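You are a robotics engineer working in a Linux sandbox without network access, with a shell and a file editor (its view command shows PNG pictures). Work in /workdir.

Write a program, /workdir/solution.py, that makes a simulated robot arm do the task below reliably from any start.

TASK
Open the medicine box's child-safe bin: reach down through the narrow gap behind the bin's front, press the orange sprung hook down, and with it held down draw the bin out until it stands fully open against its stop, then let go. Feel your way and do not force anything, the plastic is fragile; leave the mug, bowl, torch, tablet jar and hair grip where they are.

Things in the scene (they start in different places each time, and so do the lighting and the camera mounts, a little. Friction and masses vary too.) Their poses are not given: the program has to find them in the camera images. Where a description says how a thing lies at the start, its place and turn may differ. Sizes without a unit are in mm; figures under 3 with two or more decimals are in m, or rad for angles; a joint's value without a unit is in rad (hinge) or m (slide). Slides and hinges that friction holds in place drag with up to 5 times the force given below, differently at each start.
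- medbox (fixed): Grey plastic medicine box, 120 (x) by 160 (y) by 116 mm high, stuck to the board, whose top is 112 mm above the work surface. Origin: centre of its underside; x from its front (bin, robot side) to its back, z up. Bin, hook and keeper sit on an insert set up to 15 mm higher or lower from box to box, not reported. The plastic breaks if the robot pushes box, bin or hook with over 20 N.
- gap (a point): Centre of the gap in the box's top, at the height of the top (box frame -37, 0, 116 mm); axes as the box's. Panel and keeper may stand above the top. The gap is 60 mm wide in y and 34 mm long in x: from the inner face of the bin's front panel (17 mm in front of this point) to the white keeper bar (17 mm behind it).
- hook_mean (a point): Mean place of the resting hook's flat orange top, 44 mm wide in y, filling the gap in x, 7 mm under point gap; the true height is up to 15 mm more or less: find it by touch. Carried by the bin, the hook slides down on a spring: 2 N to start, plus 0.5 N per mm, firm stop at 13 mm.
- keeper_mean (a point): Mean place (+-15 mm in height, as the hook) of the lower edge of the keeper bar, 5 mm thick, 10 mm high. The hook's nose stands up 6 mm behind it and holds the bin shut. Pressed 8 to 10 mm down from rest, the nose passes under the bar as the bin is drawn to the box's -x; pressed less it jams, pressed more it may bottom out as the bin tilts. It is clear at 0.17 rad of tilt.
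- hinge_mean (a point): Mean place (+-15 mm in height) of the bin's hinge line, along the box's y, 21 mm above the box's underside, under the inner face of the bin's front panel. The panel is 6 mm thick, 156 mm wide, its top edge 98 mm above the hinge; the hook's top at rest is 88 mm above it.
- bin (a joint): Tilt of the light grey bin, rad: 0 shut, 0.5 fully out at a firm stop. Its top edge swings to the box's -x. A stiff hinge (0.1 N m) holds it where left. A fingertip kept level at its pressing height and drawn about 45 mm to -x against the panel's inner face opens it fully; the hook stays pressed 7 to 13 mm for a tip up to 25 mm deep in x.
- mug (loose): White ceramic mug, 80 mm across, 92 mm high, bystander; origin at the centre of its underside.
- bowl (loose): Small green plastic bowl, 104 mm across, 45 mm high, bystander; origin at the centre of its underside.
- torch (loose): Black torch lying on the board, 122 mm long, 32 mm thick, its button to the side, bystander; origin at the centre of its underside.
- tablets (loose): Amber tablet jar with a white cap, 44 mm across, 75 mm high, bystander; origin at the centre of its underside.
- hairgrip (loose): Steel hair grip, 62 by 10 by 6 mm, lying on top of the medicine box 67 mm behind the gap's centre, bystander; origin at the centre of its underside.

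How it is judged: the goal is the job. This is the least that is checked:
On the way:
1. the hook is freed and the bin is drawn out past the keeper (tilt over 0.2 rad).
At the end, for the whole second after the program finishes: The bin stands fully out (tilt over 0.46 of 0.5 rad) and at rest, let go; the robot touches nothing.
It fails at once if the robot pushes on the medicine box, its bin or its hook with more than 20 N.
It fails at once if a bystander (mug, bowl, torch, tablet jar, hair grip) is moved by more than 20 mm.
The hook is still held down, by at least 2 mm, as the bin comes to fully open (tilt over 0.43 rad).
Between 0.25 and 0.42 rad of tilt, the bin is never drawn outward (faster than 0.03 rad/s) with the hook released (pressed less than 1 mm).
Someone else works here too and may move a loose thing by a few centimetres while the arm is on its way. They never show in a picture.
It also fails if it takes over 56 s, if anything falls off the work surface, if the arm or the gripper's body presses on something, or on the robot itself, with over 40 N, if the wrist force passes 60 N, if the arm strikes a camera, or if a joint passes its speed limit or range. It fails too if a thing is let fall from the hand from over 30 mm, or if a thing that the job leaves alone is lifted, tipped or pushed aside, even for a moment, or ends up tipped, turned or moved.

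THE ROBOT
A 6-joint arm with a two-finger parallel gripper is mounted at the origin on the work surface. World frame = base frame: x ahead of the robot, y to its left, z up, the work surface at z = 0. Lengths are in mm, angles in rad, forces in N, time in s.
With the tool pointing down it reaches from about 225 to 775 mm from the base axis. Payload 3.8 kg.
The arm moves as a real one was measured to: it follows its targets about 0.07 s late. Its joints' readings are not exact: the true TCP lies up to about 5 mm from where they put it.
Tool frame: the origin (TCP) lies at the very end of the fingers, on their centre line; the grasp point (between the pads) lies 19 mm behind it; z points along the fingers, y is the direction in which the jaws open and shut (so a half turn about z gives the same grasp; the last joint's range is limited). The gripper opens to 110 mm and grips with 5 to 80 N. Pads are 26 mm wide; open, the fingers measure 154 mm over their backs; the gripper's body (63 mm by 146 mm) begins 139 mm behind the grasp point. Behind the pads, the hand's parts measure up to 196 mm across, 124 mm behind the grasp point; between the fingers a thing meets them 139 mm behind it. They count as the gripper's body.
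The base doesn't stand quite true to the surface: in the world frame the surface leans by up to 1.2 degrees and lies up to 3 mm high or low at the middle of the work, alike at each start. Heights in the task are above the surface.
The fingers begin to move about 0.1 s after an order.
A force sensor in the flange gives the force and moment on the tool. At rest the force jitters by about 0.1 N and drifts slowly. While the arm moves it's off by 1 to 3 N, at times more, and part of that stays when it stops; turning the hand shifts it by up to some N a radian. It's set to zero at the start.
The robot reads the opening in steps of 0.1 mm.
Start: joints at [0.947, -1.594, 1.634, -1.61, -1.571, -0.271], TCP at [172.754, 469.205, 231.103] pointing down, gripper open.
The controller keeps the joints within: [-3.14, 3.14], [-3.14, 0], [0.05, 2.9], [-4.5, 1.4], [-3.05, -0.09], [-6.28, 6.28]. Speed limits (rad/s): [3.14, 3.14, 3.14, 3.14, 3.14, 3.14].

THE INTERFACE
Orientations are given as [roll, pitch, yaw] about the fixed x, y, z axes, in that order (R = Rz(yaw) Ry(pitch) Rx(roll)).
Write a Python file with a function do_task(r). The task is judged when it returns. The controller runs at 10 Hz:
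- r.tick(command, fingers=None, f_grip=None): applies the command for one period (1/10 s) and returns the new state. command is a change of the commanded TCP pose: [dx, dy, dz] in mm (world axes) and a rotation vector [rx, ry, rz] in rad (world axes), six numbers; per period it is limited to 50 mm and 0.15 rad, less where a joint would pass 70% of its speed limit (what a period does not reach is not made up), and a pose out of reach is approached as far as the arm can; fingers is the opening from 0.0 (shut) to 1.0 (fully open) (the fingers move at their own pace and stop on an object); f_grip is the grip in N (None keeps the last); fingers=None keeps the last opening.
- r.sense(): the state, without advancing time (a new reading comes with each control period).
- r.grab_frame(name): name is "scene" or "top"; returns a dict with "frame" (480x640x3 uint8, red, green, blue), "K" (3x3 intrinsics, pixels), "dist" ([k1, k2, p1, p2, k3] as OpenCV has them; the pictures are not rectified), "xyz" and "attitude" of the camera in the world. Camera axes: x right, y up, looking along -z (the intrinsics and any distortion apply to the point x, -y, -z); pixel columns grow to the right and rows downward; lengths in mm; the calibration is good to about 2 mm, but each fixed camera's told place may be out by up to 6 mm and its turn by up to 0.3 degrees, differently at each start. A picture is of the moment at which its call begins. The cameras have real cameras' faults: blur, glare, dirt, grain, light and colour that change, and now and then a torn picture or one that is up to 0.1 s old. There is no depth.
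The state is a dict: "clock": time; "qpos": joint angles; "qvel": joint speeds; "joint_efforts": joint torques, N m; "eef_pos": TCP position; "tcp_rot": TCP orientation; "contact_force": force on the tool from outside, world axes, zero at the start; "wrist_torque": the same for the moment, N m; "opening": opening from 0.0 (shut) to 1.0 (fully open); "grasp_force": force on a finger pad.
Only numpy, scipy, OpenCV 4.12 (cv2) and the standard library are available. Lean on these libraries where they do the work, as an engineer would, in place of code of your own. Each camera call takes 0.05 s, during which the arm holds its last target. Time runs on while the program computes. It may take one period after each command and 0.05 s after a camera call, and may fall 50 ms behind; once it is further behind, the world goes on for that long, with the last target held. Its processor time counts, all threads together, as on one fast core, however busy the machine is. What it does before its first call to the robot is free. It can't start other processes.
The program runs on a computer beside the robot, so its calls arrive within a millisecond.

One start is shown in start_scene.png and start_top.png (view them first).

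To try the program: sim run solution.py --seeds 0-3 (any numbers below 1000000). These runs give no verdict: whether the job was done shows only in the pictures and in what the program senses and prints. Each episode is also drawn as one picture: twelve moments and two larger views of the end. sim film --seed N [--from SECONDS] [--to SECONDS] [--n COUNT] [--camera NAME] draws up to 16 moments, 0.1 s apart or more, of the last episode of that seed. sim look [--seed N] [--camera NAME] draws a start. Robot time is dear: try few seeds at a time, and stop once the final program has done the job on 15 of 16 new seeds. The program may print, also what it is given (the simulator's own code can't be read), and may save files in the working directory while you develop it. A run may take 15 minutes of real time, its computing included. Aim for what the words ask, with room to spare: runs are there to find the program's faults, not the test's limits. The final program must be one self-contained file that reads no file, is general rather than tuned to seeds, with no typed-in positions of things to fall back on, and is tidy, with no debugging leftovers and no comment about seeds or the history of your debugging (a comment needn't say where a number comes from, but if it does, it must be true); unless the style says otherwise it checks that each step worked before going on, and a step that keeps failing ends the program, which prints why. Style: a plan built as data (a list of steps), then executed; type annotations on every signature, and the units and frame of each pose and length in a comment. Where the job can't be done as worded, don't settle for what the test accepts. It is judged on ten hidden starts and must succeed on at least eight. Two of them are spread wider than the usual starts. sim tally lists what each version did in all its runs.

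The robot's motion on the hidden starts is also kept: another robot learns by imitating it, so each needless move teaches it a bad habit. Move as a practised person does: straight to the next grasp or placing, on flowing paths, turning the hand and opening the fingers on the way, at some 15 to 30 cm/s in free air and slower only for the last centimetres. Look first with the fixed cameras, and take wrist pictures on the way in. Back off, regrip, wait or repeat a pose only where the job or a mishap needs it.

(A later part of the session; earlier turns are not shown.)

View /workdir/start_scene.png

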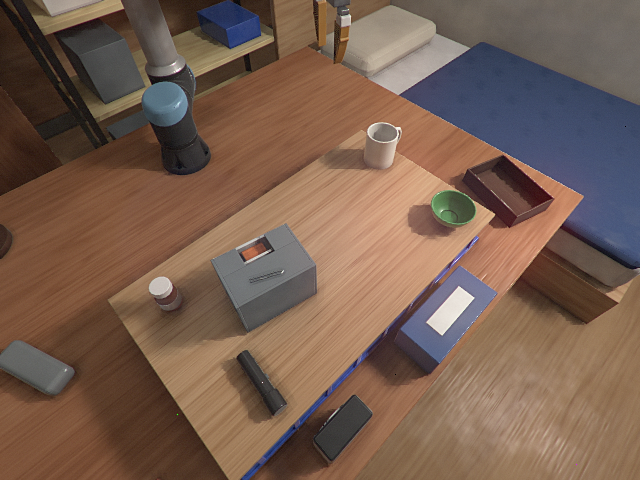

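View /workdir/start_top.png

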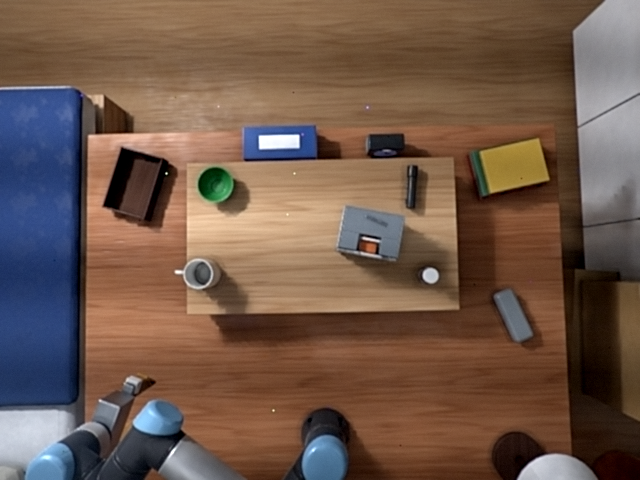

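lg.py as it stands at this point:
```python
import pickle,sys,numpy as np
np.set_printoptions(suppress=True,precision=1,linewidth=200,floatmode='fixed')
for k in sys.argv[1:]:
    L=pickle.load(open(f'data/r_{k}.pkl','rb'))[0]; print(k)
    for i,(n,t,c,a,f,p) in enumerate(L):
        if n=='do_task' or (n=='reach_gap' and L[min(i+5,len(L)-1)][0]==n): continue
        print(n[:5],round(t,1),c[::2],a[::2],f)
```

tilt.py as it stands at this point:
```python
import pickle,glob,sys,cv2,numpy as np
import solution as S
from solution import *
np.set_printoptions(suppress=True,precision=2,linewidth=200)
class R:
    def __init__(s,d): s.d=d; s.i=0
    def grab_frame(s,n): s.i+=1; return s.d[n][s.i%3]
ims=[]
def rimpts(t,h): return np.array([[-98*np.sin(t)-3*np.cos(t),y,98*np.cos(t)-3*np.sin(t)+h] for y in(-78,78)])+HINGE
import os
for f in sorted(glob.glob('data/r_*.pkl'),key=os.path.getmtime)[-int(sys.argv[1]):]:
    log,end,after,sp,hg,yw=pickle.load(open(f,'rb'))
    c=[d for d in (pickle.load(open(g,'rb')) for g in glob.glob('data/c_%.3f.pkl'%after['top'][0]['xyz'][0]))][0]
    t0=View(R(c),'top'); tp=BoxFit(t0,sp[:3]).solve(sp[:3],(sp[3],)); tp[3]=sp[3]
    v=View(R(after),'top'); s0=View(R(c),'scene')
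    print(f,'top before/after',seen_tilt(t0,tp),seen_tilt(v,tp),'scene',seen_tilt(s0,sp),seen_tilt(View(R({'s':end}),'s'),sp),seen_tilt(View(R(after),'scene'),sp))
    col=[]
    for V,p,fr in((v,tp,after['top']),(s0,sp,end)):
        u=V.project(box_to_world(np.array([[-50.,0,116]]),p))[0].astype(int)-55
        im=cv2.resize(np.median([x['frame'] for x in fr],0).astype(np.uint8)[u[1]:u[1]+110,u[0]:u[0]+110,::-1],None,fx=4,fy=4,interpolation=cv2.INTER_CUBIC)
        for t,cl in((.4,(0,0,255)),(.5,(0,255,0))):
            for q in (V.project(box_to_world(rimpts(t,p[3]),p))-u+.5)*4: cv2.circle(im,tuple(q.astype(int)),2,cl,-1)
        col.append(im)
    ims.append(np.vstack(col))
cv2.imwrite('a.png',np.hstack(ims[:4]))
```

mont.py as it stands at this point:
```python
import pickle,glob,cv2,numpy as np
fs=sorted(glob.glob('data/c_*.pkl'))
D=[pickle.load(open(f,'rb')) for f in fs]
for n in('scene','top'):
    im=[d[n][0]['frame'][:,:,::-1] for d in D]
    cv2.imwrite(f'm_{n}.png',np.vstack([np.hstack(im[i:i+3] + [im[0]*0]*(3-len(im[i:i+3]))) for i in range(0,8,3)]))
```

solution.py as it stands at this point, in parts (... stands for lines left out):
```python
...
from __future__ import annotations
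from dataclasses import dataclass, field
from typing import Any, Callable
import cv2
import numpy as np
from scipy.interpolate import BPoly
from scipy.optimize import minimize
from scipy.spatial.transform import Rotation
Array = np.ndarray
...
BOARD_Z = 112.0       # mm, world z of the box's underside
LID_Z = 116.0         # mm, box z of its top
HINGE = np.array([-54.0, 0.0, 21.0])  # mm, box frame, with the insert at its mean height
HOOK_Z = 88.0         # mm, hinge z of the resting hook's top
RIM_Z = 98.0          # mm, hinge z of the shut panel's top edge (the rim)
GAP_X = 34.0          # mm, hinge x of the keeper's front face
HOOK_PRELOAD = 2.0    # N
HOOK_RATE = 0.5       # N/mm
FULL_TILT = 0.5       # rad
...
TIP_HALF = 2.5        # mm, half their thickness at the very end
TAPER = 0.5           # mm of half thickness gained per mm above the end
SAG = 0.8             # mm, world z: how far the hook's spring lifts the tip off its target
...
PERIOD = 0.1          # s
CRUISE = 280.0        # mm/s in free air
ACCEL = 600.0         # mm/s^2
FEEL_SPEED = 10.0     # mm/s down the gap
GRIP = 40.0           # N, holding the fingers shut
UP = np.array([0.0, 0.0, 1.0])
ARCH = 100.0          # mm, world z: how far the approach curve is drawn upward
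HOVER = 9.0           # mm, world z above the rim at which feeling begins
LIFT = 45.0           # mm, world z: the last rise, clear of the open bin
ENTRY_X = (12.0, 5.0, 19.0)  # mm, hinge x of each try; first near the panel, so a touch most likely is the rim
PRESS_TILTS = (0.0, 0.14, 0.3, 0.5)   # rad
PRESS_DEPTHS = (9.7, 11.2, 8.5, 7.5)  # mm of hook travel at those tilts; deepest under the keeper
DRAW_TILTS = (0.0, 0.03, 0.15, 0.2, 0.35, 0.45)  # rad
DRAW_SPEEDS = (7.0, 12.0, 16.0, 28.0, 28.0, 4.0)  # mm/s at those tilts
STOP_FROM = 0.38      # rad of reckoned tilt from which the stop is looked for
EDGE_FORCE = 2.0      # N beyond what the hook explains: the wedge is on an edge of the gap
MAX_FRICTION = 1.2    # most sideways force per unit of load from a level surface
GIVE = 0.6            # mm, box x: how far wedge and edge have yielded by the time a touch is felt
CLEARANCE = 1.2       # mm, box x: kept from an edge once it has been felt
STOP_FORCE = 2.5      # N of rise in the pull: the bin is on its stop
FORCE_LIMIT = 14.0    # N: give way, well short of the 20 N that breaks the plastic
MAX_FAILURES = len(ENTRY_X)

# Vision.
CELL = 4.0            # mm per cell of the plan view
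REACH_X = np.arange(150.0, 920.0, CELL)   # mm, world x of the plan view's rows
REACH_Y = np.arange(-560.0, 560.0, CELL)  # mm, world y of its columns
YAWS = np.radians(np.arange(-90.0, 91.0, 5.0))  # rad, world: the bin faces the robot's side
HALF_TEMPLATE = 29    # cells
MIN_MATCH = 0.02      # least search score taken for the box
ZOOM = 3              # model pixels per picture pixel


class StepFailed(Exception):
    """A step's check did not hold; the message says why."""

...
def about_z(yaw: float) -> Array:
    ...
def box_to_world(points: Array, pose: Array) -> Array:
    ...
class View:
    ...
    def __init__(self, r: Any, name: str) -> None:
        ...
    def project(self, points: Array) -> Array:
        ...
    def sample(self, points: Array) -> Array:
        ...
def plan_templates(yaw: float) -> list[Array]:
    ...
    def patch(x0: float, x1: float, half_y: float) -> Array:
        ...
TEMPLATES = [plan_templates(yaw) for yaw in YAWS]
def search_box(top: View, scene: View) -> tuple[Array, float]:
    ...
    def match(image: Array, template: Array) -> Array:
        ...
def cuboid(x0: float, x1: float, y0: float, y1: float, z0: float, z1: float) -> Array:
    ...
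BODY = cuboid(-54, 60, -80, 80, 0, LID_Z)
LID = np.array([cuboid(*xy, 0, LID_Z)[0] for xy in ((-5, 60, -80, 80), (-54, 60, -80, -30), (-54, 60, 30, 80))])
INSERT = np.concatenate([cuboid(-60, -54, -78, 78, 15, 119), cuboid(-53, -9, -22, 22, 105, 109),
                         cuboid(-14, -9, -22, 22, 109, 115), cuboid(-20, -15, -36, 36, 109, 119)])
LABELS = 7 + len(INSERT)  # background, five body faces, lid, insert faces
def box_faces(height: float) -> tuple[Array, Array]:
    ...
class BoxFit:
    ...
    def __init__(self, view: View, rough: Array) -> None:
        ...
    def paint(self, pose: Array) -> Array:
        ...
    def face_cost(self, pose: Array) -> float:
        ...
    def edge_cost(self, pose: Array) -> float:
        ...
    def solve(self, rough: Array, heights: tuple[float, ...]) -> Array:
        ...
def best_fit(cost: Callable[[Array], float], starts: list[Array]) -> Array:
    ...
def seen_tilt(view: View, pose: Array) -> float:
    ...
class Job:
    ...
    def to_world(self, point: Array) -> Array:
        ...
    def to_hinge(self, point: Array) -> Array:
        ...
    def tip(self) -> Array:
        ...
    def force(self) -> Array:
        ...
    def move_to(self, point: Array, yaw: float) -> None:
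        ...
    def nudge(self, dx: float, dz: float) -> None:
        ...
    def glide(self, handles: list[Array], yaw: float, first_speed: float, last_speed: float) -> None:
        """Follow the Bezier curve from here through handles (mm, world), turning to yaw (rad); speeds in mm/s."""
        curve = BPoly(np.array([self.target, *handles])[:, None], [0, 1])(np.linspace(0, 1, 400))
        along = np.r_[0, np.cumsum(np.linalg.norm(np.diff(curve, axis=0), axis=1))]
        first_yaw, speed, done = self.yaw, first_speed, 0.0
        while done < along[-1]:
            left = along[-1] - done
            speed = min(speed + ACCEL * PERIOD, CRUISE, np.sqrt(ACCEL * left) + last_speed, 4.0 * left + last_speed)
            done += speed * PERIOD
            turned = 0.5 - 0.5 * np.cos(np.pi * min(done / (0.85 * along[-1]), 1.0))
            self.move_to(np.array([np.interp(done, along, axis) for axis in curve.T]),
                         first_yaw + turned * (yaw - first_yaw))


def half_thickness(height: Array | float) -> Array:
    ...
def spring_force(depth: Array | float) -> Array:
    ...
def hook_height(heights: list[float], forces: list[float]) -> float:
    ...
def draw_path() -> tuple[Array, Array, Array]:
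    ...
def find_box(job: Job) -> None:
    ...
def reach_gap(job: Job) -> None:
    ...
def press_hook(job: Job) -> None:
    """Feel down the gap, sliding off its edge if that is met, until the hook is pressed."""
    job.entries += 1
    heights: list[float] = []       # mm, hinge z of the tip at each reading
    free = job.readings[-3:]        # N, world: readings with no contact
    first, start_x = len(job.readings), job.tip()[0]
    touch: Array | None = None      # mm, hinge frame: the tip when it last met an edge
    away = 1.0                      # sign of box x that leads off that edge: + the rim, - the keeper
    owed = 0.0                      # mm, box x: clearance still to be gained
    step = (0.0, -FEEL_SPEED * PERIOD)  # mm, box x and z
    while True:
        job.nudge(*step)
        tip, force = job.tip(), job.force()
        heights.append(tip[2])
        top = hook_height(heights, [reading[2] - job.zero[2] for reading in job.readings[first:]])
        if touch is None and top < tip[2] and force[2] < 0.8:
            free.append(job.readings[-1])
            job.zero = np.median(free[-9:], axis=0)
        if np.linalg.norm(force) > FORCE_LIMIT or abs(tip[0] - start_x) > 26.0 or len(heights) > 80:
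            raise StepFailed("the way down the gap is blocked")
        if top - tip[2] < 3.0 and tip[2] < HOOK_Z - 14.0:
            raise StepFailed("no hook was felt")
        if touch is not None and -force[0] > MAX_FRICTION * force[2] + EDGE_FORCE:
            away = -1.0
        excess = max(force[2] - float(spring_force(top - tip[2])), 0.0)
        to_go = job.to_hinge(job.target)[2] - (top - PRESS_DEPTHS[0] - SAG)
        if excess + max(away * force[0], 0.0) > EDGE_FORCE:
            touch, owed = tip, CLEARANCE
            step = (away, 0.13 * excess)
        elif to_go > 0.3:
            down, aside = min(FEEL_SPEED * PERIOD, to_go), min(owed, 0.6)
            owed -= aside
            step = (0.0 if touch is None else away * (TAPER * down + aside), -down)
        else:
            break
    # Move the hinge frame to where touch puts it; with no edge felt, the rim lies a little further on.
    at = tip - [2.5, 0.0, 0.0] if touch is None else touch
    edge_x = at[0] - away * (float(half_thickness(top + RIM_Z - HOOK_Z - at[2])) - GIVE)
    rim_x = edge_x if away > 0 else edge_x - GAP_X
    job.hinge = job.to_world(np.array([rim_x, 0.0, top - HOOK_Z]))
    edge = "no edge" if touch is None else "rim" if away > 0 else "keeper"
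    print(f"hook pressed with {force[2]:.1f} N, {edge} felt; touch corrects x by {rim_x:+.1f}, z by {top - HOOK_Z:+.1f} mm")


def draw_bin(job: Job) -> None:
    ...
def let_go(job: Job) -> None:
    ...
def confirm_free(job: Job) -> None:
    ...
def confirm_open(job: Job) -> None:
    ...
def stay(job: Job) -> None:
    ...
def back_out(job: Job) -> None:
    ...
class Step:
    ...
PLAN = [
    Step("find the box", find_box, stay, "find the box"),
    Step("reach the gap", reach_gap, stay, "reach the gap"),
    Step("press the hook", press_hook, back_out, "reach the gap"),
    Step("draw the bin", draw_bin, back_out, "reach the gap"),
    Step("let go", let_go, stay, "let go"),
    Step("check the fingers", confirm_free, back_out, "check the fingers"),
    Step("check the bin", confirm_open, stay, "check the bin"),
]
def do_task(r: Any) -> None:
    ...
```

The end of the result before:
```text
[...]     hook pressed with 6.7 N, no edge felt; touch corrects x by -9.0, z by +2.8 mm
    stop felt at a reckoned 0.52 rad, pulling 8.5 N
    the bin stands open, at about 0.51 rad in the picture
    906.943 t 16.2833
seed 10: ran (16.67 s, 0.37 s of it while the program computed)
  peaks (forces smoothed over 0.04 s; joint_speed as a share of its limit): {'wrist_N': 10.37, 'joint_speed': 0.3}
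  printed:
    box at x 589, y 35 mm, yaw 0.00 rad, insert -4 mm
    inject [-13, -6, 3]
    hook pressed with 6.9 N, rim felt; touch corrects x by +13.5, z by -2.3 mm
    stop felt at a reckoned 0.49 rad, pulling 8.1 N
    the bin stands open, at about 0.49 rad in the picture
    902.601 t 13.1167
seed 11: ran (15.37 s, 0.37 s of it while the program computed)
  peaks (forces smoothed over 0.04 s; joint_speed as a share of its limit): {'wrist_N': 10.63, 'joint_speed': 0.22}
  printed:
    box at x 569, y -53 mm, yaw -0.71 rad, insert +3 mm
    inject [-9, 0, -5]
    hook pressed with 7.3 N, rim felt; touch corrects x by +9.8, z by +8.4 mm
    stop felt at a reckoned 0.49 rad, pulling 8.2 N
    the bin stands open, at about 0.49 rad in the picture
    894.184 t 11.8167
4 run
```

```bash
cd /workdir; python3 lg.py 932.655 906.943 | grep -v -e let_g | awk '!/draw_/ || (++n%45<14)' | cut -c1-70; python3 tilt.py 4
```

View /workdir/a.png

```text
932.655
reach 2.9 [ 11.2 119.7] [  9.8 124.4] [ 1.1 -0.9 -0.7]
reach 3.0 [ 11.8 115.1] [ 11.3 118.0] [ 0.2 -0.5  0.1]
reach 3.1 [ 12.0 112.3] [ 11.8 114.1] [ 0.6 -0.2  0.2]
reach 3.2 [ 12.0 110.7] [ 12.0 111.8] [0.8 0.4 0.1]
reach 3.3 [ 12.0 110.7] [ 11.9 110.7] [ 1.1  0.1 -0.1]
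press 3.4 [ 12.0 109.7] [ 12.0 110.3] [-0.5 -0.1  0.4]
press 3.5 [ 12.0 108.7] [ 12.0 109.3] [0.2 0.2 0.2]
press 3.6 [ 12.0 107.7] [ 12.0 108.3] [-0.3 -0.0  0.3]
press 3.7 [ 12.0 106.7] [ 12.0 107.3] [ 0.6  0.1 -0.1]
press 3.8 [ 12.0 105.7] [ 12.0 106.3] [0.5 0.2 0.2]
press 3.9 [ 12.0 104.7] [ 12.0 105.3] [ 0.4  0.1 -0.2]
press 4.0 [ 12.0 103.7] [ 12.0 104.3] [-0.3  0.2  0.2]
press 4.1 [ 12.0 102.7] [ 12.0 103.3] [-0.3 -0.1 -0.5]
press 4.2 [ 12.0 101.7] [ 12.0 102.3] [-0.5 -0.0 -0.3]
press 4.3 [ 12.0 100.7] [ 12.0 101.3] [ 0.4  0.3 -0.6]
press 4.4 [12.0 99.7] [ 12.0 100.3] [ 0.3 -0.4  0.0]
press 4.5 [12.0 98.7] [12.0 99.3] [-0.4  0.1  0.2]
press 4.6 [12.0 97.7] [12.0 98.3] [-0.1 -0.0  0.3]
press 4.7 [12.0 96.7] [12.0 97.3] [ 0.0 -0.1 -0.3]
press 4.8 [12.0 95.7] [12.0 96.3] [0.0 0.4 0.3]
press 4.9 [12.0 94.7] [12.0 95.3] [-0.2 -0.0  0.4]
press 5.0 [12.0 93.7] [12.0 94.3] [-0.5  0.1  0.3]
press 5.1 [12.0 92.7] [12.0 93.3] [-0.2 -0.1 -0.0]
press 5.2 [12.0 91.7] [12.0 92.3] [-0.1 -0.3 -0.2]
press 5.3 [12.0 90.7] [12.0 91.3] [-0.3 -0.4 -0.2]
press 5.4 [12.0 89.7] [12.0 90.3] [-0.3 -0.4  0.1]
press 5.5 [12.0 88.7] [12.0 89.4] [-0.4 -0.3  1.6]
press 5.6 [12.0 87.7] [12.1 88.5] [-0.2 -0.2  2.3]
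press 5.7 [12.0 86.7] [12.1 87.5] [-0.6  0.0  2.4]
press 5.8 [12.0 85.7] [12.1 86.6] [-0.1  0.0  2.9]
press 5.9 [12.0 84.7] [12.1 85.7] [-2.0 -0.7  6.6]
press 6.0 [13.0 85.1] [12.3 85.3] [-6.0 -0.8  8.9]
press 6.1 [14.0 85.8] [12.6 85.5] [-10.9  -1.2   7.4]
press 6.2 [13.0 86.3] [12.6 85.8] [-9.1 -0.6  3.7]
press 6.3 [12.0 86.3] [12.3 86.3] [-2.4  0.3  3.3]
press 6.4 [11.0 86.3] [11.8 86.6] [ 1.2 -0.0  3.2]
press 6.5 [ 9.9 85.3] [11.1 86.3] [ 2.1 -0.6  3.0]
press 6.6 [ 8.8 84.3] [10.0 85.4] [ 2.7 -0.3  3.4]
press 6.7 [ 8.3 83.3] [ 9.2 84.4] [ 2.8 -0.2  3.8]
press 6.8 [ 7.8 82.3] [ 8.8 83.5] [ 3.4 -0.1  4.1]
press 6.9 [ 7.3 81.3] [ 8.3 82.5] [4.0 0.2 4.6]
press 7.0 [ 6.8 80.3] [ 7.9 81.6] [3.8 0.5 5.4]
press 7.1 [ 6.3 79.3] [ 7.4 80.7] [4.0 0.3 5.9]
press 7.2 [ 5.8 78.3] [ 7.0 79.7] [ 4.3 -0.4  5.9]
draw_ 7.3 [18.8 77.5] [20.2 78.5] [ 4.8 -0.1  6.0]
draw_ 7.4 [18.1 77.5] [19.5 78.3] [ 4.3 -0.3  6.6]
draw_ 7.5 [17.4 77.5] [18.8 78.3] [ 4.6 -0.1  7.2]
draw_ 7.6 [16.7 77.5] [18.1 78.3] [4.6 0.1 6.5]
draw_ 7.7 [16.0 77.5] [17.4 78.3] [4.3 0.2 6.9]
draw_ 7.8 [15.3 77.5] [16.7 78.3] [4.4 0.0 7.0]
draw_ 7.9 [14.6 77.5] [16.0 78.3] [ 4.8 -0.1  6.8]
draw_ 8.0 [13.9 77.5] [15.3 78.3] [4.5 0.1 6.7]
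draw_ 8.1 [13.2 77.5] [14.7 78.4] [ 6.1 -0.2  6.9]
draw_ 8.2 [12.5 77.5] [14.2 78.5] [7.6 0.1 7.1]
draw_ 8.3 [11.8 77.5] [13.6 78.5] [ 7.9 -0.0  7.2]
draw_ 8.4 [11.0 77.5] [12.8 78.5] [7.6 0.3 6.8]
draw_ 8.5 [10.1 77.6] [12.0 78.5] [7.0 0.1 6.8]
draw_ 11.7 [-35.5  72.6] [-34.5  73.4] [ 3.7 -0.1  6.1]
draw_ 11.8 [-35.9  72.5] [-34.9  73.2] [ 3.6 -0.7  6.1]
draw_ 11.9 [-36.2  72.3] [-35.2  73.1] [ 3.6 -0.4  5.9]
draw_ 12.0 [-36.6  72.2] [-35.4  73.0] [ 5.7 -0.3  6.2]
draw_ 12.1 [-36.9  72.0] [-35.5  73.0] [ 7.5 -0.4  6.5]
confi 13.3 [-45.6 138.9] [-45.6 139.0] [ 0.3  0.3 -1.2]
906.943
reach 3.4 [ 11.2 116.8] [  9.9 121.6] [-0.2  0.7 -1.1]
reach 3.5 [ 11.8 112.0] [ 11.3 115.0] [ 0.1  1.1 -0.1]
reach 3.6 [ 12.0 109.0] [ 11.8 110.8] [0.2 1.4 0.3]
reach 3.7 [ 12.0 107.2] [ 12.0 108.3] [ 0.0  0.6 -0.5]
reach 3.8 [ 12.0 107.0] [ 12.0 107.1] [ 0.3  0.9 -0.4]
press 3.9 [ 12.0 106.0] [ 12.0 106.6] [0.3 0.2 0.2]
press 4.0 [ 12.0 105.0] [ 12.0 105.7] [-0.0  0.5  0.3]
press 4.1 [ 12.0 104.0] [ 12.0 104.7] [ 0.3  0.2 -0.2]
press 4.2 [ 12.0 103.0] [ 12.0 103.7] [0.1 0.2 0.3]
press 4.3 [ 12.0 102.0] [ 12.0 102.7] [-0.3  0.4  0.4]
press 4.4 [ 12.0 101.0] [ 12.0 101.7] [-0.4  0.6  0.2]
press 4.5 [ 12.0 100.0] [ 12.0 100.7] [-0.3  0.1  0.1]
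press 4.6 [12.0 99.0] [12.0 99.7] [-0.1 -0.5  0.0]
press 4.7 [12.0 98.0] [12.0 98.7] [-0.3 -0.8  0.1]
press 4.8 [12.0 97.0] [12.0 97.7] [-0.1 -0.4  0.1]
press 4.9 [12.0 96.0] [12.0 96.7] [-0.1 -0.0  0.3]
press 5.0 [12.0 95.0] [12.0 95.7] [ 0.0 -0.4  0.1]
press 5.1 [12.0 94.0] [12.0 94.7] [-0.3  0.2  0.2]
press 5.2 [12.0 93.0] [12.0 93.6] [ 0.3 -0.1 -0.2]
press 5.3 [12.0 92.0] [12.0 92.7] [ 0.0 -0.2  0.0]
press 5.4 [12.0 91.0] [12.0 91.7] [ 0.3  0.0 -0.5]
press 5.5 [12.0 90.0] [12.1 90.7] [-0.3 -0.1  2.1]
press 5.6 [12.0 89.0] [12.1 89.8] [-0.5  0.3  2.5]
press 5.7 [12.0 88.0] [12.1 88.9] [-0.4 -0.3  2.8]
press 5.8 [12.0 87.0] [12.1 87.9] [-0.4  0.2  2.9]
press 5.9 [12.0 86.0] [12.1 87.0] [-0.8  0.2  3.6]
press 6.0 [12.0 85.0] [12.1 86.1] [-1.4  0.6  6.1]
press 6.1 [12.0 84.0] [12.1 85.4] [-4.6  1.2 11.0]
press 6.2 [13.0 84.8] [12.2 85.3] [-8.0  0.9 11.2]
press 6.3 [14.0 85.6] [12.5 85.6] [-12.9   1.0   6.8]
back_ 6.4 [14.0 91.6] [13.1 87.9] [-4.0  0.4  2.0]
back_ 6.5 [ 14.0 103.4] [13.8 95.8] [ 0.8  1.2 -1.8]
back_ 6.6 [ 14.0 110.4] [ 14.1 105.8] [ 0.3  1.3 -0.2]
back_ 6.7 [ 14.0 114.7] [ 14.1 111.9] [-0.3 -0.1 -0.6]
back_ 6.8 [ 14.0 116.0] [ 14.1 115.2] [-0.0  0.1 -0.3]
reach 6.9 [  8.7 113.5] [ 12.1 115.0] [ 0.9 -0.2  0.3]
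reach 7.0 [  6.1 110.4] [  7.9 112.5] [-0.2 -0.1 -0.6]
reach 7.1 [  5.1 108.2] [  5.8 109.7] [ 0.2  0.3 -0.8]
reach 7.2 [  5.0 107.0] [  5.1 107.8] [ 0.0 -0.0 -0.7]
press 7.3 [  5.0 106.0] [  5.0 106.7] [ 0.1 -0.2  0.2]
press 7.4 [  5.0 105.0] [  5.0 105.7] [0.0 0.1 0.5]
press 7.5 [  5.0 104.0] [  5.0 104.7] [-0.1  0.2  0.2]
press 7.6 [  5.0 103.0] [  5.0 103.7] [-0.2  0.4  0.1]
press 7.7 [  5.0 102.0] [  5.0 102.7] [ 0.5 -0.1  0.7]
press 7.8 [  5.0 101.0] [  5.0 101.7] [ 0.4  0.4 -0.2]
press 7.9 [  5.0 100.0] [  5.0 100.7] [ 0.2 -0.0  0.2]
press 8.0 [ 5.0 99.0] [ 5.0 99.6] [-0.2 -0.3  0.2]
press 8.1 [ 5.0 98.0] [ 5.0 98.7] [-0.2  0.1 -0.1]
press 8.2 [ 5.0 97.0] [ 5.0 97.7] [-0.1  0.0 -0.0]
press 8.3 [ 5.0 96.0] [ 5.0 96.7] [-0.3  0.0  0.2]
press 8.4 [ 5.0 95.0] [ 5.0 95.7] [-0.3 -0.2 -0.1]
press 8.5 [ 5.0 94.0] [ 5.0 94.7] [-0.4 -0.0  0.4]
press 8.6 [ 5.0 93.0] [ 5.0 93.7] [-0.2  0.7  0.1]
press 8.7 [ 5.0 92.0] [ 5.0 92.7] [0.0 0.5 0.4]
press 8.8 [ 5.0 91.0] [ 5.0 91.6] [ 0.1  0.0 -0.1]
press 8.9 [ 5.0 90.0] [ 5.1 90.7] [0.2 0.3 2.0]
press 9.0 [ 5.0 89.0] [ 5.1 89.8] [0.0 0.4 2.0]
press 9.1 [ 5.0 88.0] [ 5.1 88.9] [-0.5 -0.1  3.0]
press 9.2 [ 5.0 87.0] [ 5.1 87.9] [-0.1 -0.1  3.6]
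press 9.3 [ 5.0 86.0] [ 5.1 87.0] [-0.8  0.5  3.8]
press 9.4 [ 5.0 85.0] [ 5.1 86.0] [-0.8  0.1  4.3]
press 9.5 [ 5.0 84.0] [ 5.1 85.1] [-0.4 -0.0  5.0]
press 9.6 [ 5.0 83.0] [ 5.1 84.1] [-0.5  0.2  5.3]
press 9.7 [ 5.0 82.0] [ 5.2 83.1] [-0.7  0.1  6.1]
press 9.8 [ 5.0 81.0] [ 5.2 82.2] [-1.1  0.1  6.5]
press 9.9 [ 5.0 80.3] [ 5.2 81.3] [-0.6  0.1  6.7]
draw_ 10.0 [13.3 77.5] [13.9 78.1] [0.9 0.1 6.5]
draw_ 10.1 [12.6 77.5] [13.5 78.2] [2.9 0.1 6.7]
draw_ 10.2 [11.9 77.5] [13.1 78.3] [4.3 0.2 6.5]
draw_ 10.3 [11.1 77.5] [12.4 78.4] [4.7 0.0 6.3]
draw_ 10.4 [10.2 77.6] [11.6 78.4] [ 4.7 -0.2  6.4]
draw_ 10.5 [ 9.1 77.6] [10.6 78.4] [ 4.6 -0.0  6.5]
draw_ 10.6 [ 7.9 77.6] [ 9.6 78.5] [6.0 0.0 6.1]
draw_ 10.7 [ 6.7 77.5] [ 8.4 78.5] [ 6.0 -0.1  6.5]
draw_ 10.8 [ 5.4 77.5] [ 7.2 78.4] [6.0 0.1 6.7]
draw_ 14.0 [-36.9  72.0] [-36.2  72.8] [ 2.0 -0.6  6.7]
draw_ 14.1 [-37.3  71.9] [-36.5  72.7] [ 1.6 -0.5  6.6]
draw_ 14.2 [-37.6  71.7] [-36.9  72.5] [ 1.4 -0.7  6.8]
draw_ 14.3 [-38.0  71.6] [-37.3  72.4] [ 2.1 -0.6  6.7]
draw_ 14.4 [-38.3  71.4] [-37.6  72.2] [ 2.0 -0.7  6.8]
draw_ 14.5 [-38.7  71.2] [-38.0  72.0] [ 1.8 -0.7  6.7]
draw_ 14.6 [-39.0  71.0] [-38.3  71.8] [ 1.7 -0.6  6.9]
draw_ 14.7 [-39.4  70.9] [-38.7  71.7] [ 1.7 -0.7  7.1]
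draw_ 14.8 [-39.7  70.7] [-38.9  71.6] [ 2.8 -0.8  7.6]
draw_ 14.9 [-40.0  70.5] [-39.0  71.5] [ 5.2 -0.5  8.0]
confi 16.1 [-49.0 137.3] [-49.0 137.3] [ 0.2 -0.2 -0.5]
data/r_894.184.pkl top before/after -0.07000000000000002 -0.05000000000000003 scene -5.551115123125783e-17 0.5199999999999997 0.5099999999999997
data/r_932.655.pkl top before/after 0.019999999999999934 0.5499999999999997 scene -0.01000000000000005 0.45999999999999974 0.45999999999999974
data/r_902.601.pkl top before/after 0.029999999999999943 0.5199999999999997 scene -5.551115123125783e-17 0.48999999999999977 0.48999999999999977
data/r_906.943.pkl top before/after 0.029999999999999943 0.49999999999999967 scene -5.551115123125783e-17 0.49999999999999967 0.5099999999999997
```

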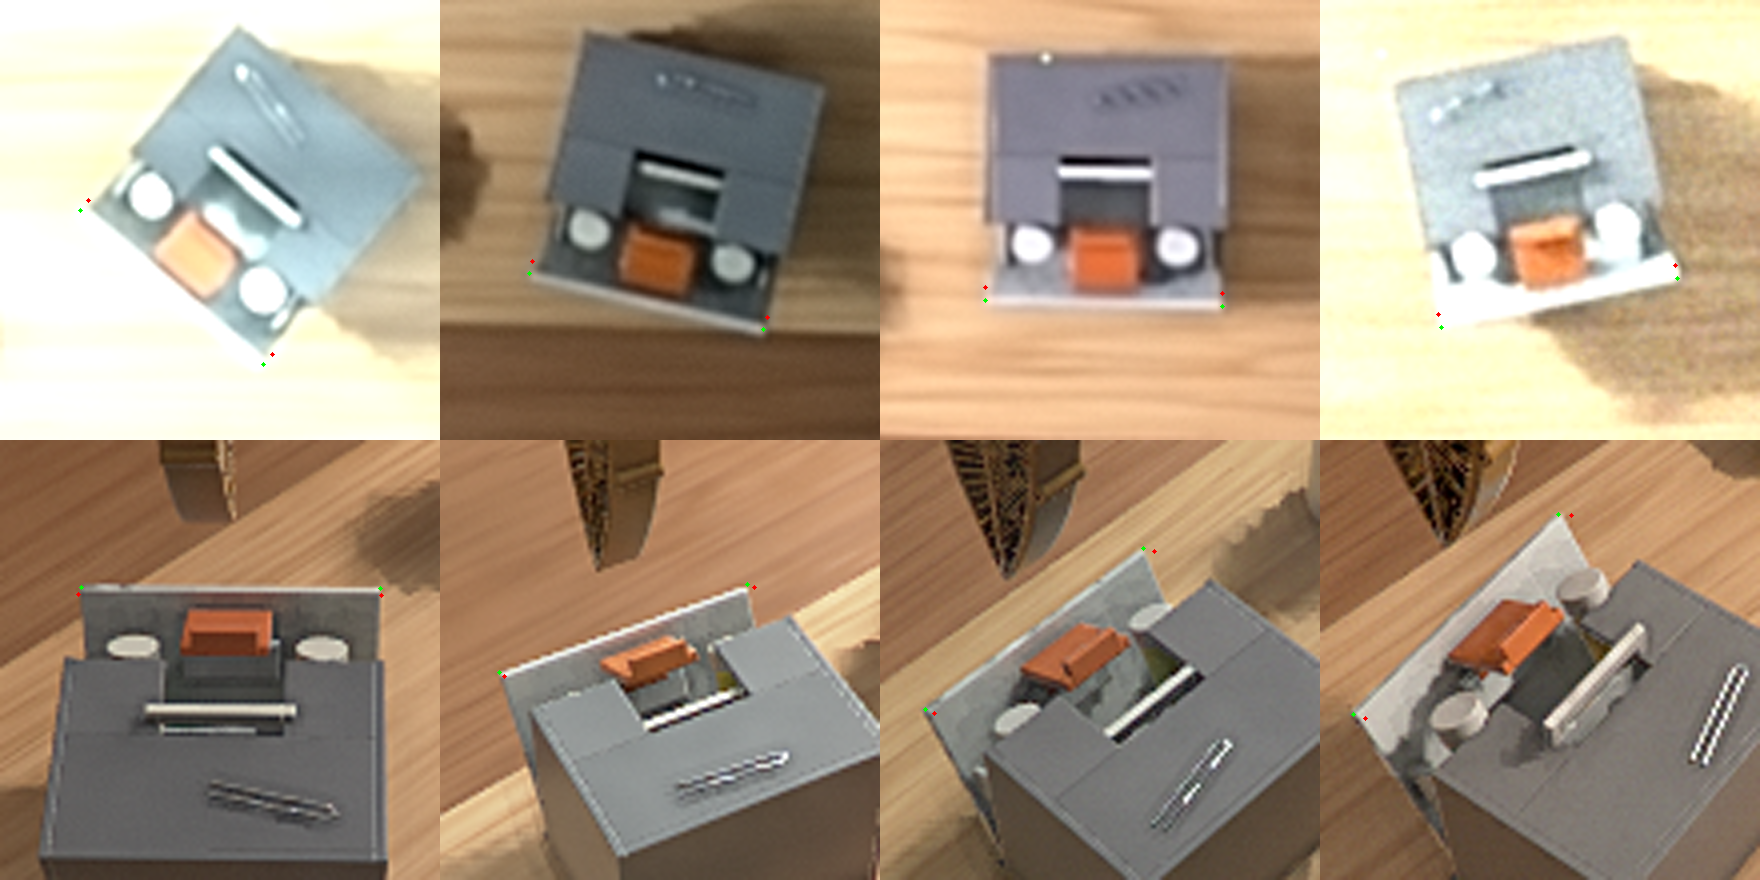

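```bash
cd /workdir; python3 - <<'E'
s=open('solution.py').read()
def rep(a,b):
    global s
    assert s.count(a)==1,a
    s=s.replace(a,b)
rep('''        if touch is not None and -force[0] > MAX_FRICTION * force[2] + EDGE_FORCE:
            away = -1.0
        excess = max(force[2] - float(spring_force(top - tip[2])), 0.0)
''','''        excess = max(force[2] - float(spring_force(top - tip[2])), 0.0)
        if touch is None:
            # The keeper shows itself by a sudden push towards the panel.
            push = (np.mean(job.readings[-4:-2], axis=0) - job.readings[-1]) @ about_z(job.box_yaw)[:, 0]
            away = -1.0 if push > KEEPER_PUSH and excess > 1.0 else 1.0
        elif -away * force[0] > MAX_FRICTION * force[2] + EDGE_FORCE:
            away = -away
''')
rep("MAX_FRICTION = 1.2 ","KEEPER_PUSH = 1.3     # N, along box -x\nMAX_FRICTION = 1.0 ")
rep("while done < along[-1]:","while done < along[-1] - 0.5:")
rep("MIN_MATCH = 0.02      #","MIN_MATCH = 0.015     #")
rep('''    print(f"hook pressed with {force[2]:.1f} N, {edge} felt; touch corrects x by {rim_x:+.1f}, z by {top - HOOK_Z:+.1f} mm")''','''    print(f"hook pressed with {force[2]:.1f} N, {edge} felt; "
          f"touch corrects x by {rim_x:+.1f}, z by {top - HOOK_Z:+.1f} mm")''')
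open('solution.py','w').write(s)
E
awk 'length>120{print FILENAME": "FNR}' solution.py
cat > stress.py <<'E'
import pickle,glob,cv2,numpy as np,io,contextlib
from solution import *
rng=np.random.default_rng(0); np.set_printoptions(suppress=True,precision=1,linewidth=200)
class R:
    def __init__(s,d,f): s.d=d; s.i=0; s.f=f
    def grab_frame(s,n):
        s.i+=1; x=dict(s.d[n][s.i%3]); x['frame']=np.clip(s.f(x['frame'].astype(np.float32)),0,255).astype(np.uint8); return x
F={'none':lambda a:a,'dark':lambda a:a*.4+rng.normal(0,5,a.shape),'bright':lambda a:a*1.35,'haze':lambda a:a*.5+70+rng.normal(0,3,a.shape),'blur':lambda a:cv2.GaussianBlur(a,(0,0),1.2),'tint':lambda a:a*[.8,1,1.25]}
out={k:[] for k in F}
for f in sorted(glob.glob('data/c_*.pkl')):
    d=pickle.load(open(f,'rb'))
    for k,g in F.items():
        j=Job(R(d,g),np.zeros(3),0.)
        try:
            with contextlib.redirect_stdout(io.StringIO()): find_box(j)
            out[k].append(np.r_[j.hinge,np.degrees(j.box_yaw)])
        except StepFailed as e: print(f,k,e); out[k].append(np.full(4,np.nan))
for k in F:
    e=abs(np.array(out[k])-out['none']); print(k,np.nanmax(e,0),np.nanmean(e,0))
E
python3 stress.py; cat solution.py inj.py tail_dev.py > dev.py; sim run dev.py --seeds 8-9 | grep -v drawn
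```

```text
none [0. 0. 0. 0.] [0. 0. 0. 0.]
dark [1.1 1.  1.7 1. ] [0.2 0.3 0.5 0.2]
bright [1.6 2.6 9.3 1. ] [0.4 0.3 0.8 0.3]
haze [1.2 1.3 3.7 1.1] [0.3 0.4 0.6 0.3]
blur [3.1 2.7 9.  0.9] [0.5 0.6 2.1 0.3]
tint [1.  0.6 5.9 0.7] [0.2 0.2 0.7 0.2]
seed 8: ran (16.03 s, 0.33 s of it while the program computed)
  peaks (forces smoothed over 0.04 s; joint_speed as a share of its limit): {'wrist_N': 10.16, 'joint_speed': 0.26}
  printed:
    box at x 514, y 56 mm, yaw -0.21 rad, insert -9 mm
    inject [9, 0, 0]
    hook pressed with 6.2 N, keeper felt; touch corrects x by -13.7, z by +0.5 mm
    stop felt at a reckoned 0.49 rad, pulling 8.8 N
    the bin stands open, at about 0.46 rad in the picture
    932.655 t 12.7833
seed 9: ran (16.53 s, 0.43 s of it while the program computed)
  peaks (forces smoothed over 0.04 s; joint_speed as a share of its limit): {'wrist_N': 11.43, 'joint_speed': 0.33}
  printed:
    box at x 610, y -12 mm, yaw 0.18 rad, insert +12 mm
    inject [13, 6, 0]
    hook pressed with 6.5 N, keeper felt; touch corrects x by -13.0, z by +2.1 mm
    stop felt at a reckoned 0.48 rad, pulling 8.0 N
    the bin stands open, at about 0.50 rad in the picture
    906.943 t 12.7833
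2 run
```

```bash
cd /workdir; sed -i 's/tip\[2\] < HOOK_Z - 14.0/tip[2] < HOOK_Z - 22.0/' solution.py; sed -n '1,78p;255,520p' solution.py
```

```text
"""Open the medicine box's child-safe bin with the tip of the shut gripper.

The shut fingers form a wedge. It goes down the gap with its thin side across
it, finds the hook by touch, presses it, and follows the bin's arc to the stop.

Units: mm, rad, N, s. Frames:
  world  the robot's base frame.
  box    origin at the centre of the box's underside, x to its back, z up.
  hinge  the box's axes, with the origin in the middle of the bin's hinge line.
"""
from __future__ import annotations

from dataclasses import dataclass, field
from typing import Any, Callable

import cv2
import numpy as np
from scipy.interpolate import BPoly
from scipy.optimize import minimize
from scipy.spatial.transform import Rotation

Array = np.ndarray

# The box.
BOARD_Z = 112.0       # mm, world z of the box's underside
LID_Z = 116.0         # mm, box z of its top
HINGE = np.array([-54.0, 0.0, 21.0])  # mm, box frame, with the insert at its mean height
HOOK_Z = 88.0         # mm, hinge z of the resting hook's top
RIM_Z = 98.0          # mm, hinge z of the shut panel's top edge (the rim)
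GAP_X = 34.0          # mm, hinge x of the keeper's front face
HOOK_PRELOAD = 2.0    # N
HOOK_RATE = 0.5       # N/mm
FULL_TILT = 0.5       # rad

# The shut fingers, along the direction in which the jaws open.
TIP_HALF = 2.5        # mm, half their thickness at the very end
TAPER = 0.5           # mm of half thickness gained per mm above the end
SAG = 0.8             # mm, world z: how far the hook's spring lifts the tip off its target

# Motion and touch.
PERIOD = 0.1          # s
CRUISE = 280.0        # mm/s in free air
ACCEL = 600.0         # mm/s^2
FEEL_SPEED = 10.0     # mm/s down the gap
GRIP = 40.0           # N, holding the fingers shut
UP = np.array([0.0, 0.0, 1.0])
ARCH = 100.0          # mm, world z: how far the approach curve is drawn upward
HOVER = 9.0           # mm, world z above the rim at which feeling begins
LIFT = 45.0           # mm, world z: the last rise, clear of the open bin
ENTRY_X = (12.0, 5.0, 19.0)  # mm, hinge x of each try; first near the panel, so a touch most likely is the rim
PRESS_TILTS = (0.0, 0.14, 0.3, 0.5)   # rad
PRESS_DEPTHS = (9.7, 11.2, 8.5, 7.5)  # mm of hook travel at those tilts; deepest under the keeper
DRAW_TILTS = (0.0, 0.03, 0.15, 0.2, 0.35, 0.45)  # rad
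DRAW_SPEEDS = (7.0, 12.0, 16.0, 28.0, 28.0, 4.0)  # mm/s at those tilts
STOP_FROM = 0.38      # rad of reckoned tilt from which the stop is looked for
EDGE_FORCE = 2.0      # N beyond what the hook explains: the wedge is on an edge of the gap
KEEPER_PUSH = 1.3     # N, along box -x
MAX_FRICTION = 1.0    # most sideways force per unit of load from a level surface
GIVE = 0.6            # mm, box x: how far wedge and edge have yielded by the time a touch is felt
CLEARANCE = 1.2       # mm, box x: kept from an edge once it has been felt
STOP_FORCE = 2.5      # N of rise in the pull: the bin is on its stop
FORCE_LIMIT = 14.0    # N: give way, well short of the 20 N that breaks the plastic
MAX_FAILURES = len(ENTRY_X)

# Vision.
CELL = 4.0            # mm per cell of the plan view
REACH_X = np.arange(150.0, 920.0, CELL)   # mm, world x of the plan view's rows
REACH_Y = np.arange(-560.0, 560.0, CELL)  # mm, world y of its columns
YAWS = np.radians(np.arange(-90.0, 91.0, 5.0))  # rad, world: the bin faces the robot's side
HALF_TEMPLATE = 29    # cells
MIN_MATCH = 0.015     # least search score taken for the box
ZOOM = 3              # model pixels per picture pixel


class StepFailed(Exception):
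    """A step's check did not hold; the message says why."""


    yaw: float                    # rad, world: the commanded turn of the hand
    hinge: Array = field(default_factory=lambda: np.zeros(3))  # mm, world: the hinge frame's origin
    box_yaw: float = 0.0          # rad, world
    scene_pose: Array = field(default_factory=lambda: np.zeros(4))  # as in box_to_world, by the scene camera
    readings: list[Array] = field(default_factory=list)        # N, world: the force at each period
    zero: Array = field(default_factory=lambda: np.zeros(3))   # N, world: the reading with no contact
    entries: int = 0              # times the tip has gone down the gap

    def to_world(self, point: Array) -> Array:
        """Hinge frame (mm) to world (mm)."""
        return self.hinge + about_z(self.box_yaw) @ point

    def to_hinge(self, point: Array) -> Array:
        """World (mm) to hinge frame (mm)."""
        return (point - self.hinge) @ about_z(self.box_yaw)

    def tip(self) -> Array:
        """Where the tip is (mm, hinge frame)."""
        return self.to_hinge(np.array(self.r.sense()["eef_pos"]))

    def force(self) -> Array:
        """The contact force on the tip (N, box axes)."""
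        return (self.readings[-1] - self.zero) @ about_z(self.box_yaw)

    def move_to(self, point: Array, yaw: float) -> None:
        """One period towards a point (mm, world) and hand yaw (rad, world), fingers shut."""
        state = self.r.tick([*(point - self.target), 0.0, 0.0, yaw - self.yaw], fingers=0.0, f_grip=GRIP)
        self.target, self.yaw = point, yaw
        self.readings.append(np.array(state["contact_force"]))

    def nudge(self, dx: float, dz: float) -> None:
        """One period, moving by dx and dz (mm, box axes)."""
        self.move_to(self.target + about_z(self.box_yaw) @ [dx, 0.0, dz], self.yaw)

    def glide(self, handles: list[Array], yaw: float, first_speed: float, last_speed: float) -> None:
        """Follow the Bezier curve from here through handles (mm, world), turning to yaw (rad); speeds in mm/s."""
        curve = BPoly(np.array([self.target, *handles])[:, None], [0, 1])(np.linspace(0, 1, 400))
        along = np.r_[0, np.cumsum(np.linalg.norm(np.diff(curve, axis=0), axis=1))]
        first_yaw, speed, done = self.yaw, first_speed, 0.0
        while done < along[-1] - 0.5:
            left = along[-1] - done
            speed = min(speed + ACCEL * PERIOD, CRUISE, np.sqrt(ACCEL * left) + last_speed, 4.0 * left + last_speed)
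            done += speed * PERIOD
            turned = 0.5 - 0.5 * np.cos(np.pi * min(done / (0.85 * along[-1]), 1.0))
            self.move_to(np.array([np.interp(done, along, axis) for axis in curve.T]),
                         first_yaw + turned * (yaw - first_yaw))


def half_thickness(height: Array | float) -> Array:
    """Half the wedge's thickness (mm) at a height (mm) above its end."""
    return TIP_HALF + TAPER * np.maximum(height, 0.0)


def spring_force(depth: Array | float) -> Array:
    """The hook's force (N) on a tip at a depth (mm) below its resting top."""
    return np.where(depth > 0, HOOK_PRELOAD + HOOK_RATE * depth, 0.0)


def hook_height(heights: list[float], forces: list[float]) -> float:
    """The height (mm) of the hook's top that best explains upward forces (N) felt at tip heights (mm)."""
    tops = np.arange(min(heights) - 0.1, max(heights), 0.1)[:, None]
    misfit = np.array(forces) - spring_force(tops - np.array(heights))
    # Too much force may come from the gap's edges; too little rules a height out.
    return float(tops[(misfit.clip(-2.5, 0.8) ** 2).sum(axis=1).argmin(), 0])


def draw_path() -> tuple[Array, Array, Array]:
    """Tilts (rad) and the tip's x and z (mm, hinge frame) with the wedge on the rim and the hook down."""
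    tilts = np.arange(0.0, FULL_TILT + 0.14, 0.01)
    sin, cos = np.sin(tilts), np.cos(tilts)
    hook = HOOK_Z - np.interp(tilts, PRESS_TILTS, PRESS_DEPTHS)
    x_at_zero = half_thickness(RIM_Z * cos) - RIM_Z * sin  # the rim demands x = x_at_zero - TAPER * z
    z = (hook + (x_at_zero + TIP_HALF) * sin) / (cos + TAPER * sin)
    return tilts, x_at_zero - TAPER * z, z


# ---------------------------------------------------------------- steps

def find_box(job: Job) -> None:
    """Place the box with both fixed cameras, and check that they agree."""
    top, scene = View(job.r, "top"), View(job.r, "scene")
    rough, score = search_box(top, scene)
    if score < MIN_MATCH:
        raise StepFailed(f"nothing in the pictures looks like the box (match {score:.3f})")
    job.scene_pose = BoxFit(scene, rough).solve(rough, (-12.0, -4.0, 4.0, 12.0))
    top_pose = BoxFit(top, rough).solve(rough, (job.scene_pose[3],))
    apart = top_pose - job.scene_pose
    if np.hypot(*apart[:2]) > 28.0 or abs(apart[2]) > 0.12:
        raise StepFailed(f"the cameras disagree by {np.hypot(*apart[:2]):.0f} mm and {apart[2]:.2f} rad")
    pose = job.scene_pose + apart / 2
    height = float(np.clip(job.scene_pose[3], -16.0, 16.0))  # mm; only the slanting view shows it well
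    job.hinge, job.box_yaw = box_to_world(HINGE + [0, 0, height], pose), pose[2]
    print(f"box at x {pose[0]:.0f}, y {pose[1]:.0f} mm, yaw {pose[2]:.2f} rad, insert {height:+.0f} mm")


def reach_gap(job: Job) -> None:
    """Swing over to the gap, shutting the fingers and turning the wedge across it on the way."""
    hover = job.to_world(np.array([ENTRY_X[job.entries], 0.0, RIM_Z]))  # mm, world
    hover[2] = max(hover[2], BOARD_Z + LID_Z - 2.0) + HOVER
    rise = min(0.5 * float(np.linalg.norm(hover[:2] - job.target[:2])), ARCH) * UP
    job.glide([job.target + 0.3 * (hover - job.target) + 0.7 * rise, hover + rise, hover],
              job.box_yaw - np.pi / 2, 0.0, FEEL_SPEED)
    job.zero = np.median(job.readings[-3:], axis=0)
    state = job.r.sense()
    miss = float(np.linalg.norm(state["eef_pos"] - hover))
    if miss > 3.0:
        job.target = np.array(state["eef_pos"])
        raise StepFailed(f"the tip stopped {miss:.0f} mm short of the gap")
    if state["opening"] > 0.03:
        raise StepFailed("the fingers did not shut")


def press_hook(job: Job) -> None:
    """Feel down the gap, sliding off its edge if that is met, until the hook is pressed."""
    job.entries += 1
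    heights: list[float] = []       # mm, hinge z of the tip at each reading
    free = job.readings[-3:]        # N, world: readings with no contact
    first, start_x = len(job.readings), job.tip()[0]
    touch: Array | None = None      # mm, hinge frame: the tip when it last met an edge
    away = 1.0                      # sign of box x that leads off that edge: + the rim, - the keeper
    owed = 0.0                      # mm, box x: clearance still to be gained
    step = (0.0, -FEEL_SPEED * PERIOD)  # mm, box x and z
    while True:
        job.nudge(*step)
        tip, force = job.tip(), job.force()
        heights.append(tip[2])
        top = hook_height(heights, [reading[2] - job.zero[2] for reading in job.readings[first:]])
        if touch is None and top < tip[2] and force[2] < 0.8:
            free.append(job.readings[-1])
            job.zero = np.median(free[-9:], axis=0)
        if np.linalg.norm(force) > FORCE_LIMIT or abs(tip[0] - start_x) > 26.0 or len(heights) > 80:
            raise StepFailed("the way down the gap is blocked")
        if top - tip[2] < 3.0 and tip[2] < HOOK_Z - 22.0:
            raise StepFailed("no hook was felt")
        excess = max(force[2] - float(spring_force(top - tip[2])), 0.0)
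        if touch is None:
            # The keeper shows itself by a sudden push towards the panel.
            push = (np.mean(job.readings[-4:-2], axis=0) - job.readings[-1]) @ about_z(job.box_yaw)[:, 0]
            away = -1.0 if push > KEEPER_PUSH and excess > 1.0 else 1.0
        elif -away * force[0] > MAX_FRICTION * force[2] + EDGE_FORCE:
            away = -away
        to_go = job.to_hinge(job.target)[2] - (top - PRESS_DEPTHS[0] - SAG)
        if excess + max(away * force[0], 0.0) > EDGE_FORCE:
            touch, owed = tip, CLEARANCE
            step = (away, 0.13 * excess)
        elif to_go > 0.3:
            down, aside = min(FEEL_SPEED * PERIOD, to_go), min(owed, 0.6)
            owed -= aside
            step = (0.0 if touch is None else away * (TAPER * down + aside), -down)
        else:
            break
    # Move the hinge frame to where touch puts it; with no edge felt, the rim lies a little further on.
    at = tip - [2.5, 0.0, 0.0] if touch is None else touch
    edge_x = at[0] - away * (float(half_thickness(top + RIM_Z - HOOK_Z - at[2])) - GIVE)
    rim_x = edge_x if away > 0 else edge_x - GAP_X
    job.hinge = job.to_world(np.array([rim_x, 0.0, top - HOOK_Z]))
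    edge = "no edge" if touch is None else "rim" if away > 0 else "keeper"
    print(f"hook pressed with {force[2]:.1f} N, {edge} felt; "
          f"touch corrects x by {rim_x:+.1f}, z by {top - HOOK_Z:+.1f} mm")


def draw_bin(job: Job) -> None:
    """Draw the bin along its arc with the hook held down, and creep onto the stop."""
    tilts, xs, zs = draw_path()
    pulls: list[float] = []  # N along the arc
    while True:
        x, _, z = job.to_hinge(job.target)
        tilt = float(np.interp(-x, -xs, tilts))
        if tilt >= tilts[-1]:
            raise StepFailed("the bin's stop was never felt")
        dx = -PERIOD * float(np.interp(tilt, DRAW_TILTS, DRAW_SPEEDS)) * np.cos(tilt)
        job.nudge(dx, float(np.clip(np.interp(-(x + dx), -xs, zs) - SAG - z, dx, -dx)))
        force = job.force()
        pulls.append(force[0] * np.cos(tilt) + force[2] * np.sin(tilt))
        if tilt > STOP_FROM and pulls[-1] > np.median(pulls[-7:-1]) + STOP_FORCE:
            print(f"stop felt at a reckoned {tilt:.2f} rad, pulling {pulls[-1]:.1f} N")
            return
        if np.linalg.norm(force) > FORCE_LIMIT:
            raise StepFailed(f"the bin jammed at about {tilt:.2f} rad")


def let_go(job: Job) -> None:
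    """Ease the pull, let the hook rise along its slide, and lift clear."""
    slide = np.array([-np.sin(FULL_TILT - 0.08), 0.0, np.cos(FULL_TILT - 0.08)])  # box axes, veering off the panel
    ease = 0.12 * max(job.force()[0], 0.0)  # mm, box x: most of what the pull has bent the arm
    job.nudge(ease, 0.5 * ease)
    for mm in (1.5, 3.0, 4.0):
        job.nudge(mm * slide[0], mm * slide[2])
    clear = job.target + about_z(job.box_yaw) @ (15.0 * slide)  # mm, world
    job.glide([clear, clear + LIFT * UP], job.yaw, 20.0, 20.0)


def confirm_free(job: Job) -> None:
    """Check, at rest, that the fingers touch nothing."""
    job.nudge(0.0, 0.0)
    if np.linalg.norm(job.force()) > 4.0:
        raise StepFailed("the fingers still touch something")


def confirm_open(job: Job) -> None:
    """Check in the scene camera that the bin has stayed out; this view gives the tilt only roughly."""
    tilt = seen_tilt(View(job.r, "scene"), job.scene_pose)
    if tilt < FULL_TILT - 0.15:
        raise StepFailed(f"the picture shows the bin at about {tilt:.2f} rad")
    print(f"the bin stands open, at about {tilt:.2f} rad in the picture")


def stay(job: Job) -> None:
    """Recovery for a step that touched nothing: hold still for a period."""
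    job.nudge(0.0, 0.0)


def back_out(job: Job) -> None:
    """Recovery in the gap: return along the arc to where the bin is shut, then lift out."""
    _, xs, zs = draw_path()
    while (x := job.to_hinge(job.target)[0]) < xs[0] - 0.1 and job.tip()[2] < HOOK_Z - 4.0 and job.force()[0] > -8.0:
        dx = min(1.5, xs[0] - x)
        job.nudge(dx, float(np.interp(-(x + dx), -xs, zs) - np.interp(-x, -xs, zs)))
    above = job.target + max(RIM_Z + 2 * HOVER - job.to_hinge(job.target)[2], HOVER) * UP  # mm, world
    job.glide([above], job.yaw, 0.0, 20.0)


@dataclass(frozen=True)
class Step:
    """One step of the plan, what to do if it fails, and the step to go on from then."""

    name: str
    action: Callable[[Job], None]
    recovery: Callable[[Job], None]
    resume: str


PLAN = [
    Step("find the box", find_box, stay, "find the box"),
    Step("reach the gap", reach_gap, stay, "reach the gap"),
    Step("press the hook", press_hook, back_out, "reach the gap"),
    Step("draw the bin", draw_bin, back_out, "reach the gap"),
    Step("let go", let_go, stay, "let go"),
    Step("check the fingers", confirm_free, back_out, "check the fingers"),
    Step("check the bin", confirm_open, stay, "check the bin"),
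]


def do_task(r: Any) -> None:
    """Execute the plan; after too many failed steps, stop clear of the box and say why."""
    state = r.sense()
    job = Job(r, np.array(state["eef_pos"], float), float(state["tcp_rot"][2]))
    names = [step.name for step in PLAN]
    index, failures = 0, 0
    while index < len(PLAN):
        step = PLAN[index]
        try:
            step.action(job)
            index += 1
        except StepFailed as failure:
            print(f"'{step.name}' failed: {failure}")
            step.recovery(job)
            failures += 1
            if failures == MAX_FAILURES:
                print(f"giving up at '{step.name}' after {failures} failures")
                return
            index = names.index(step.resume)
```

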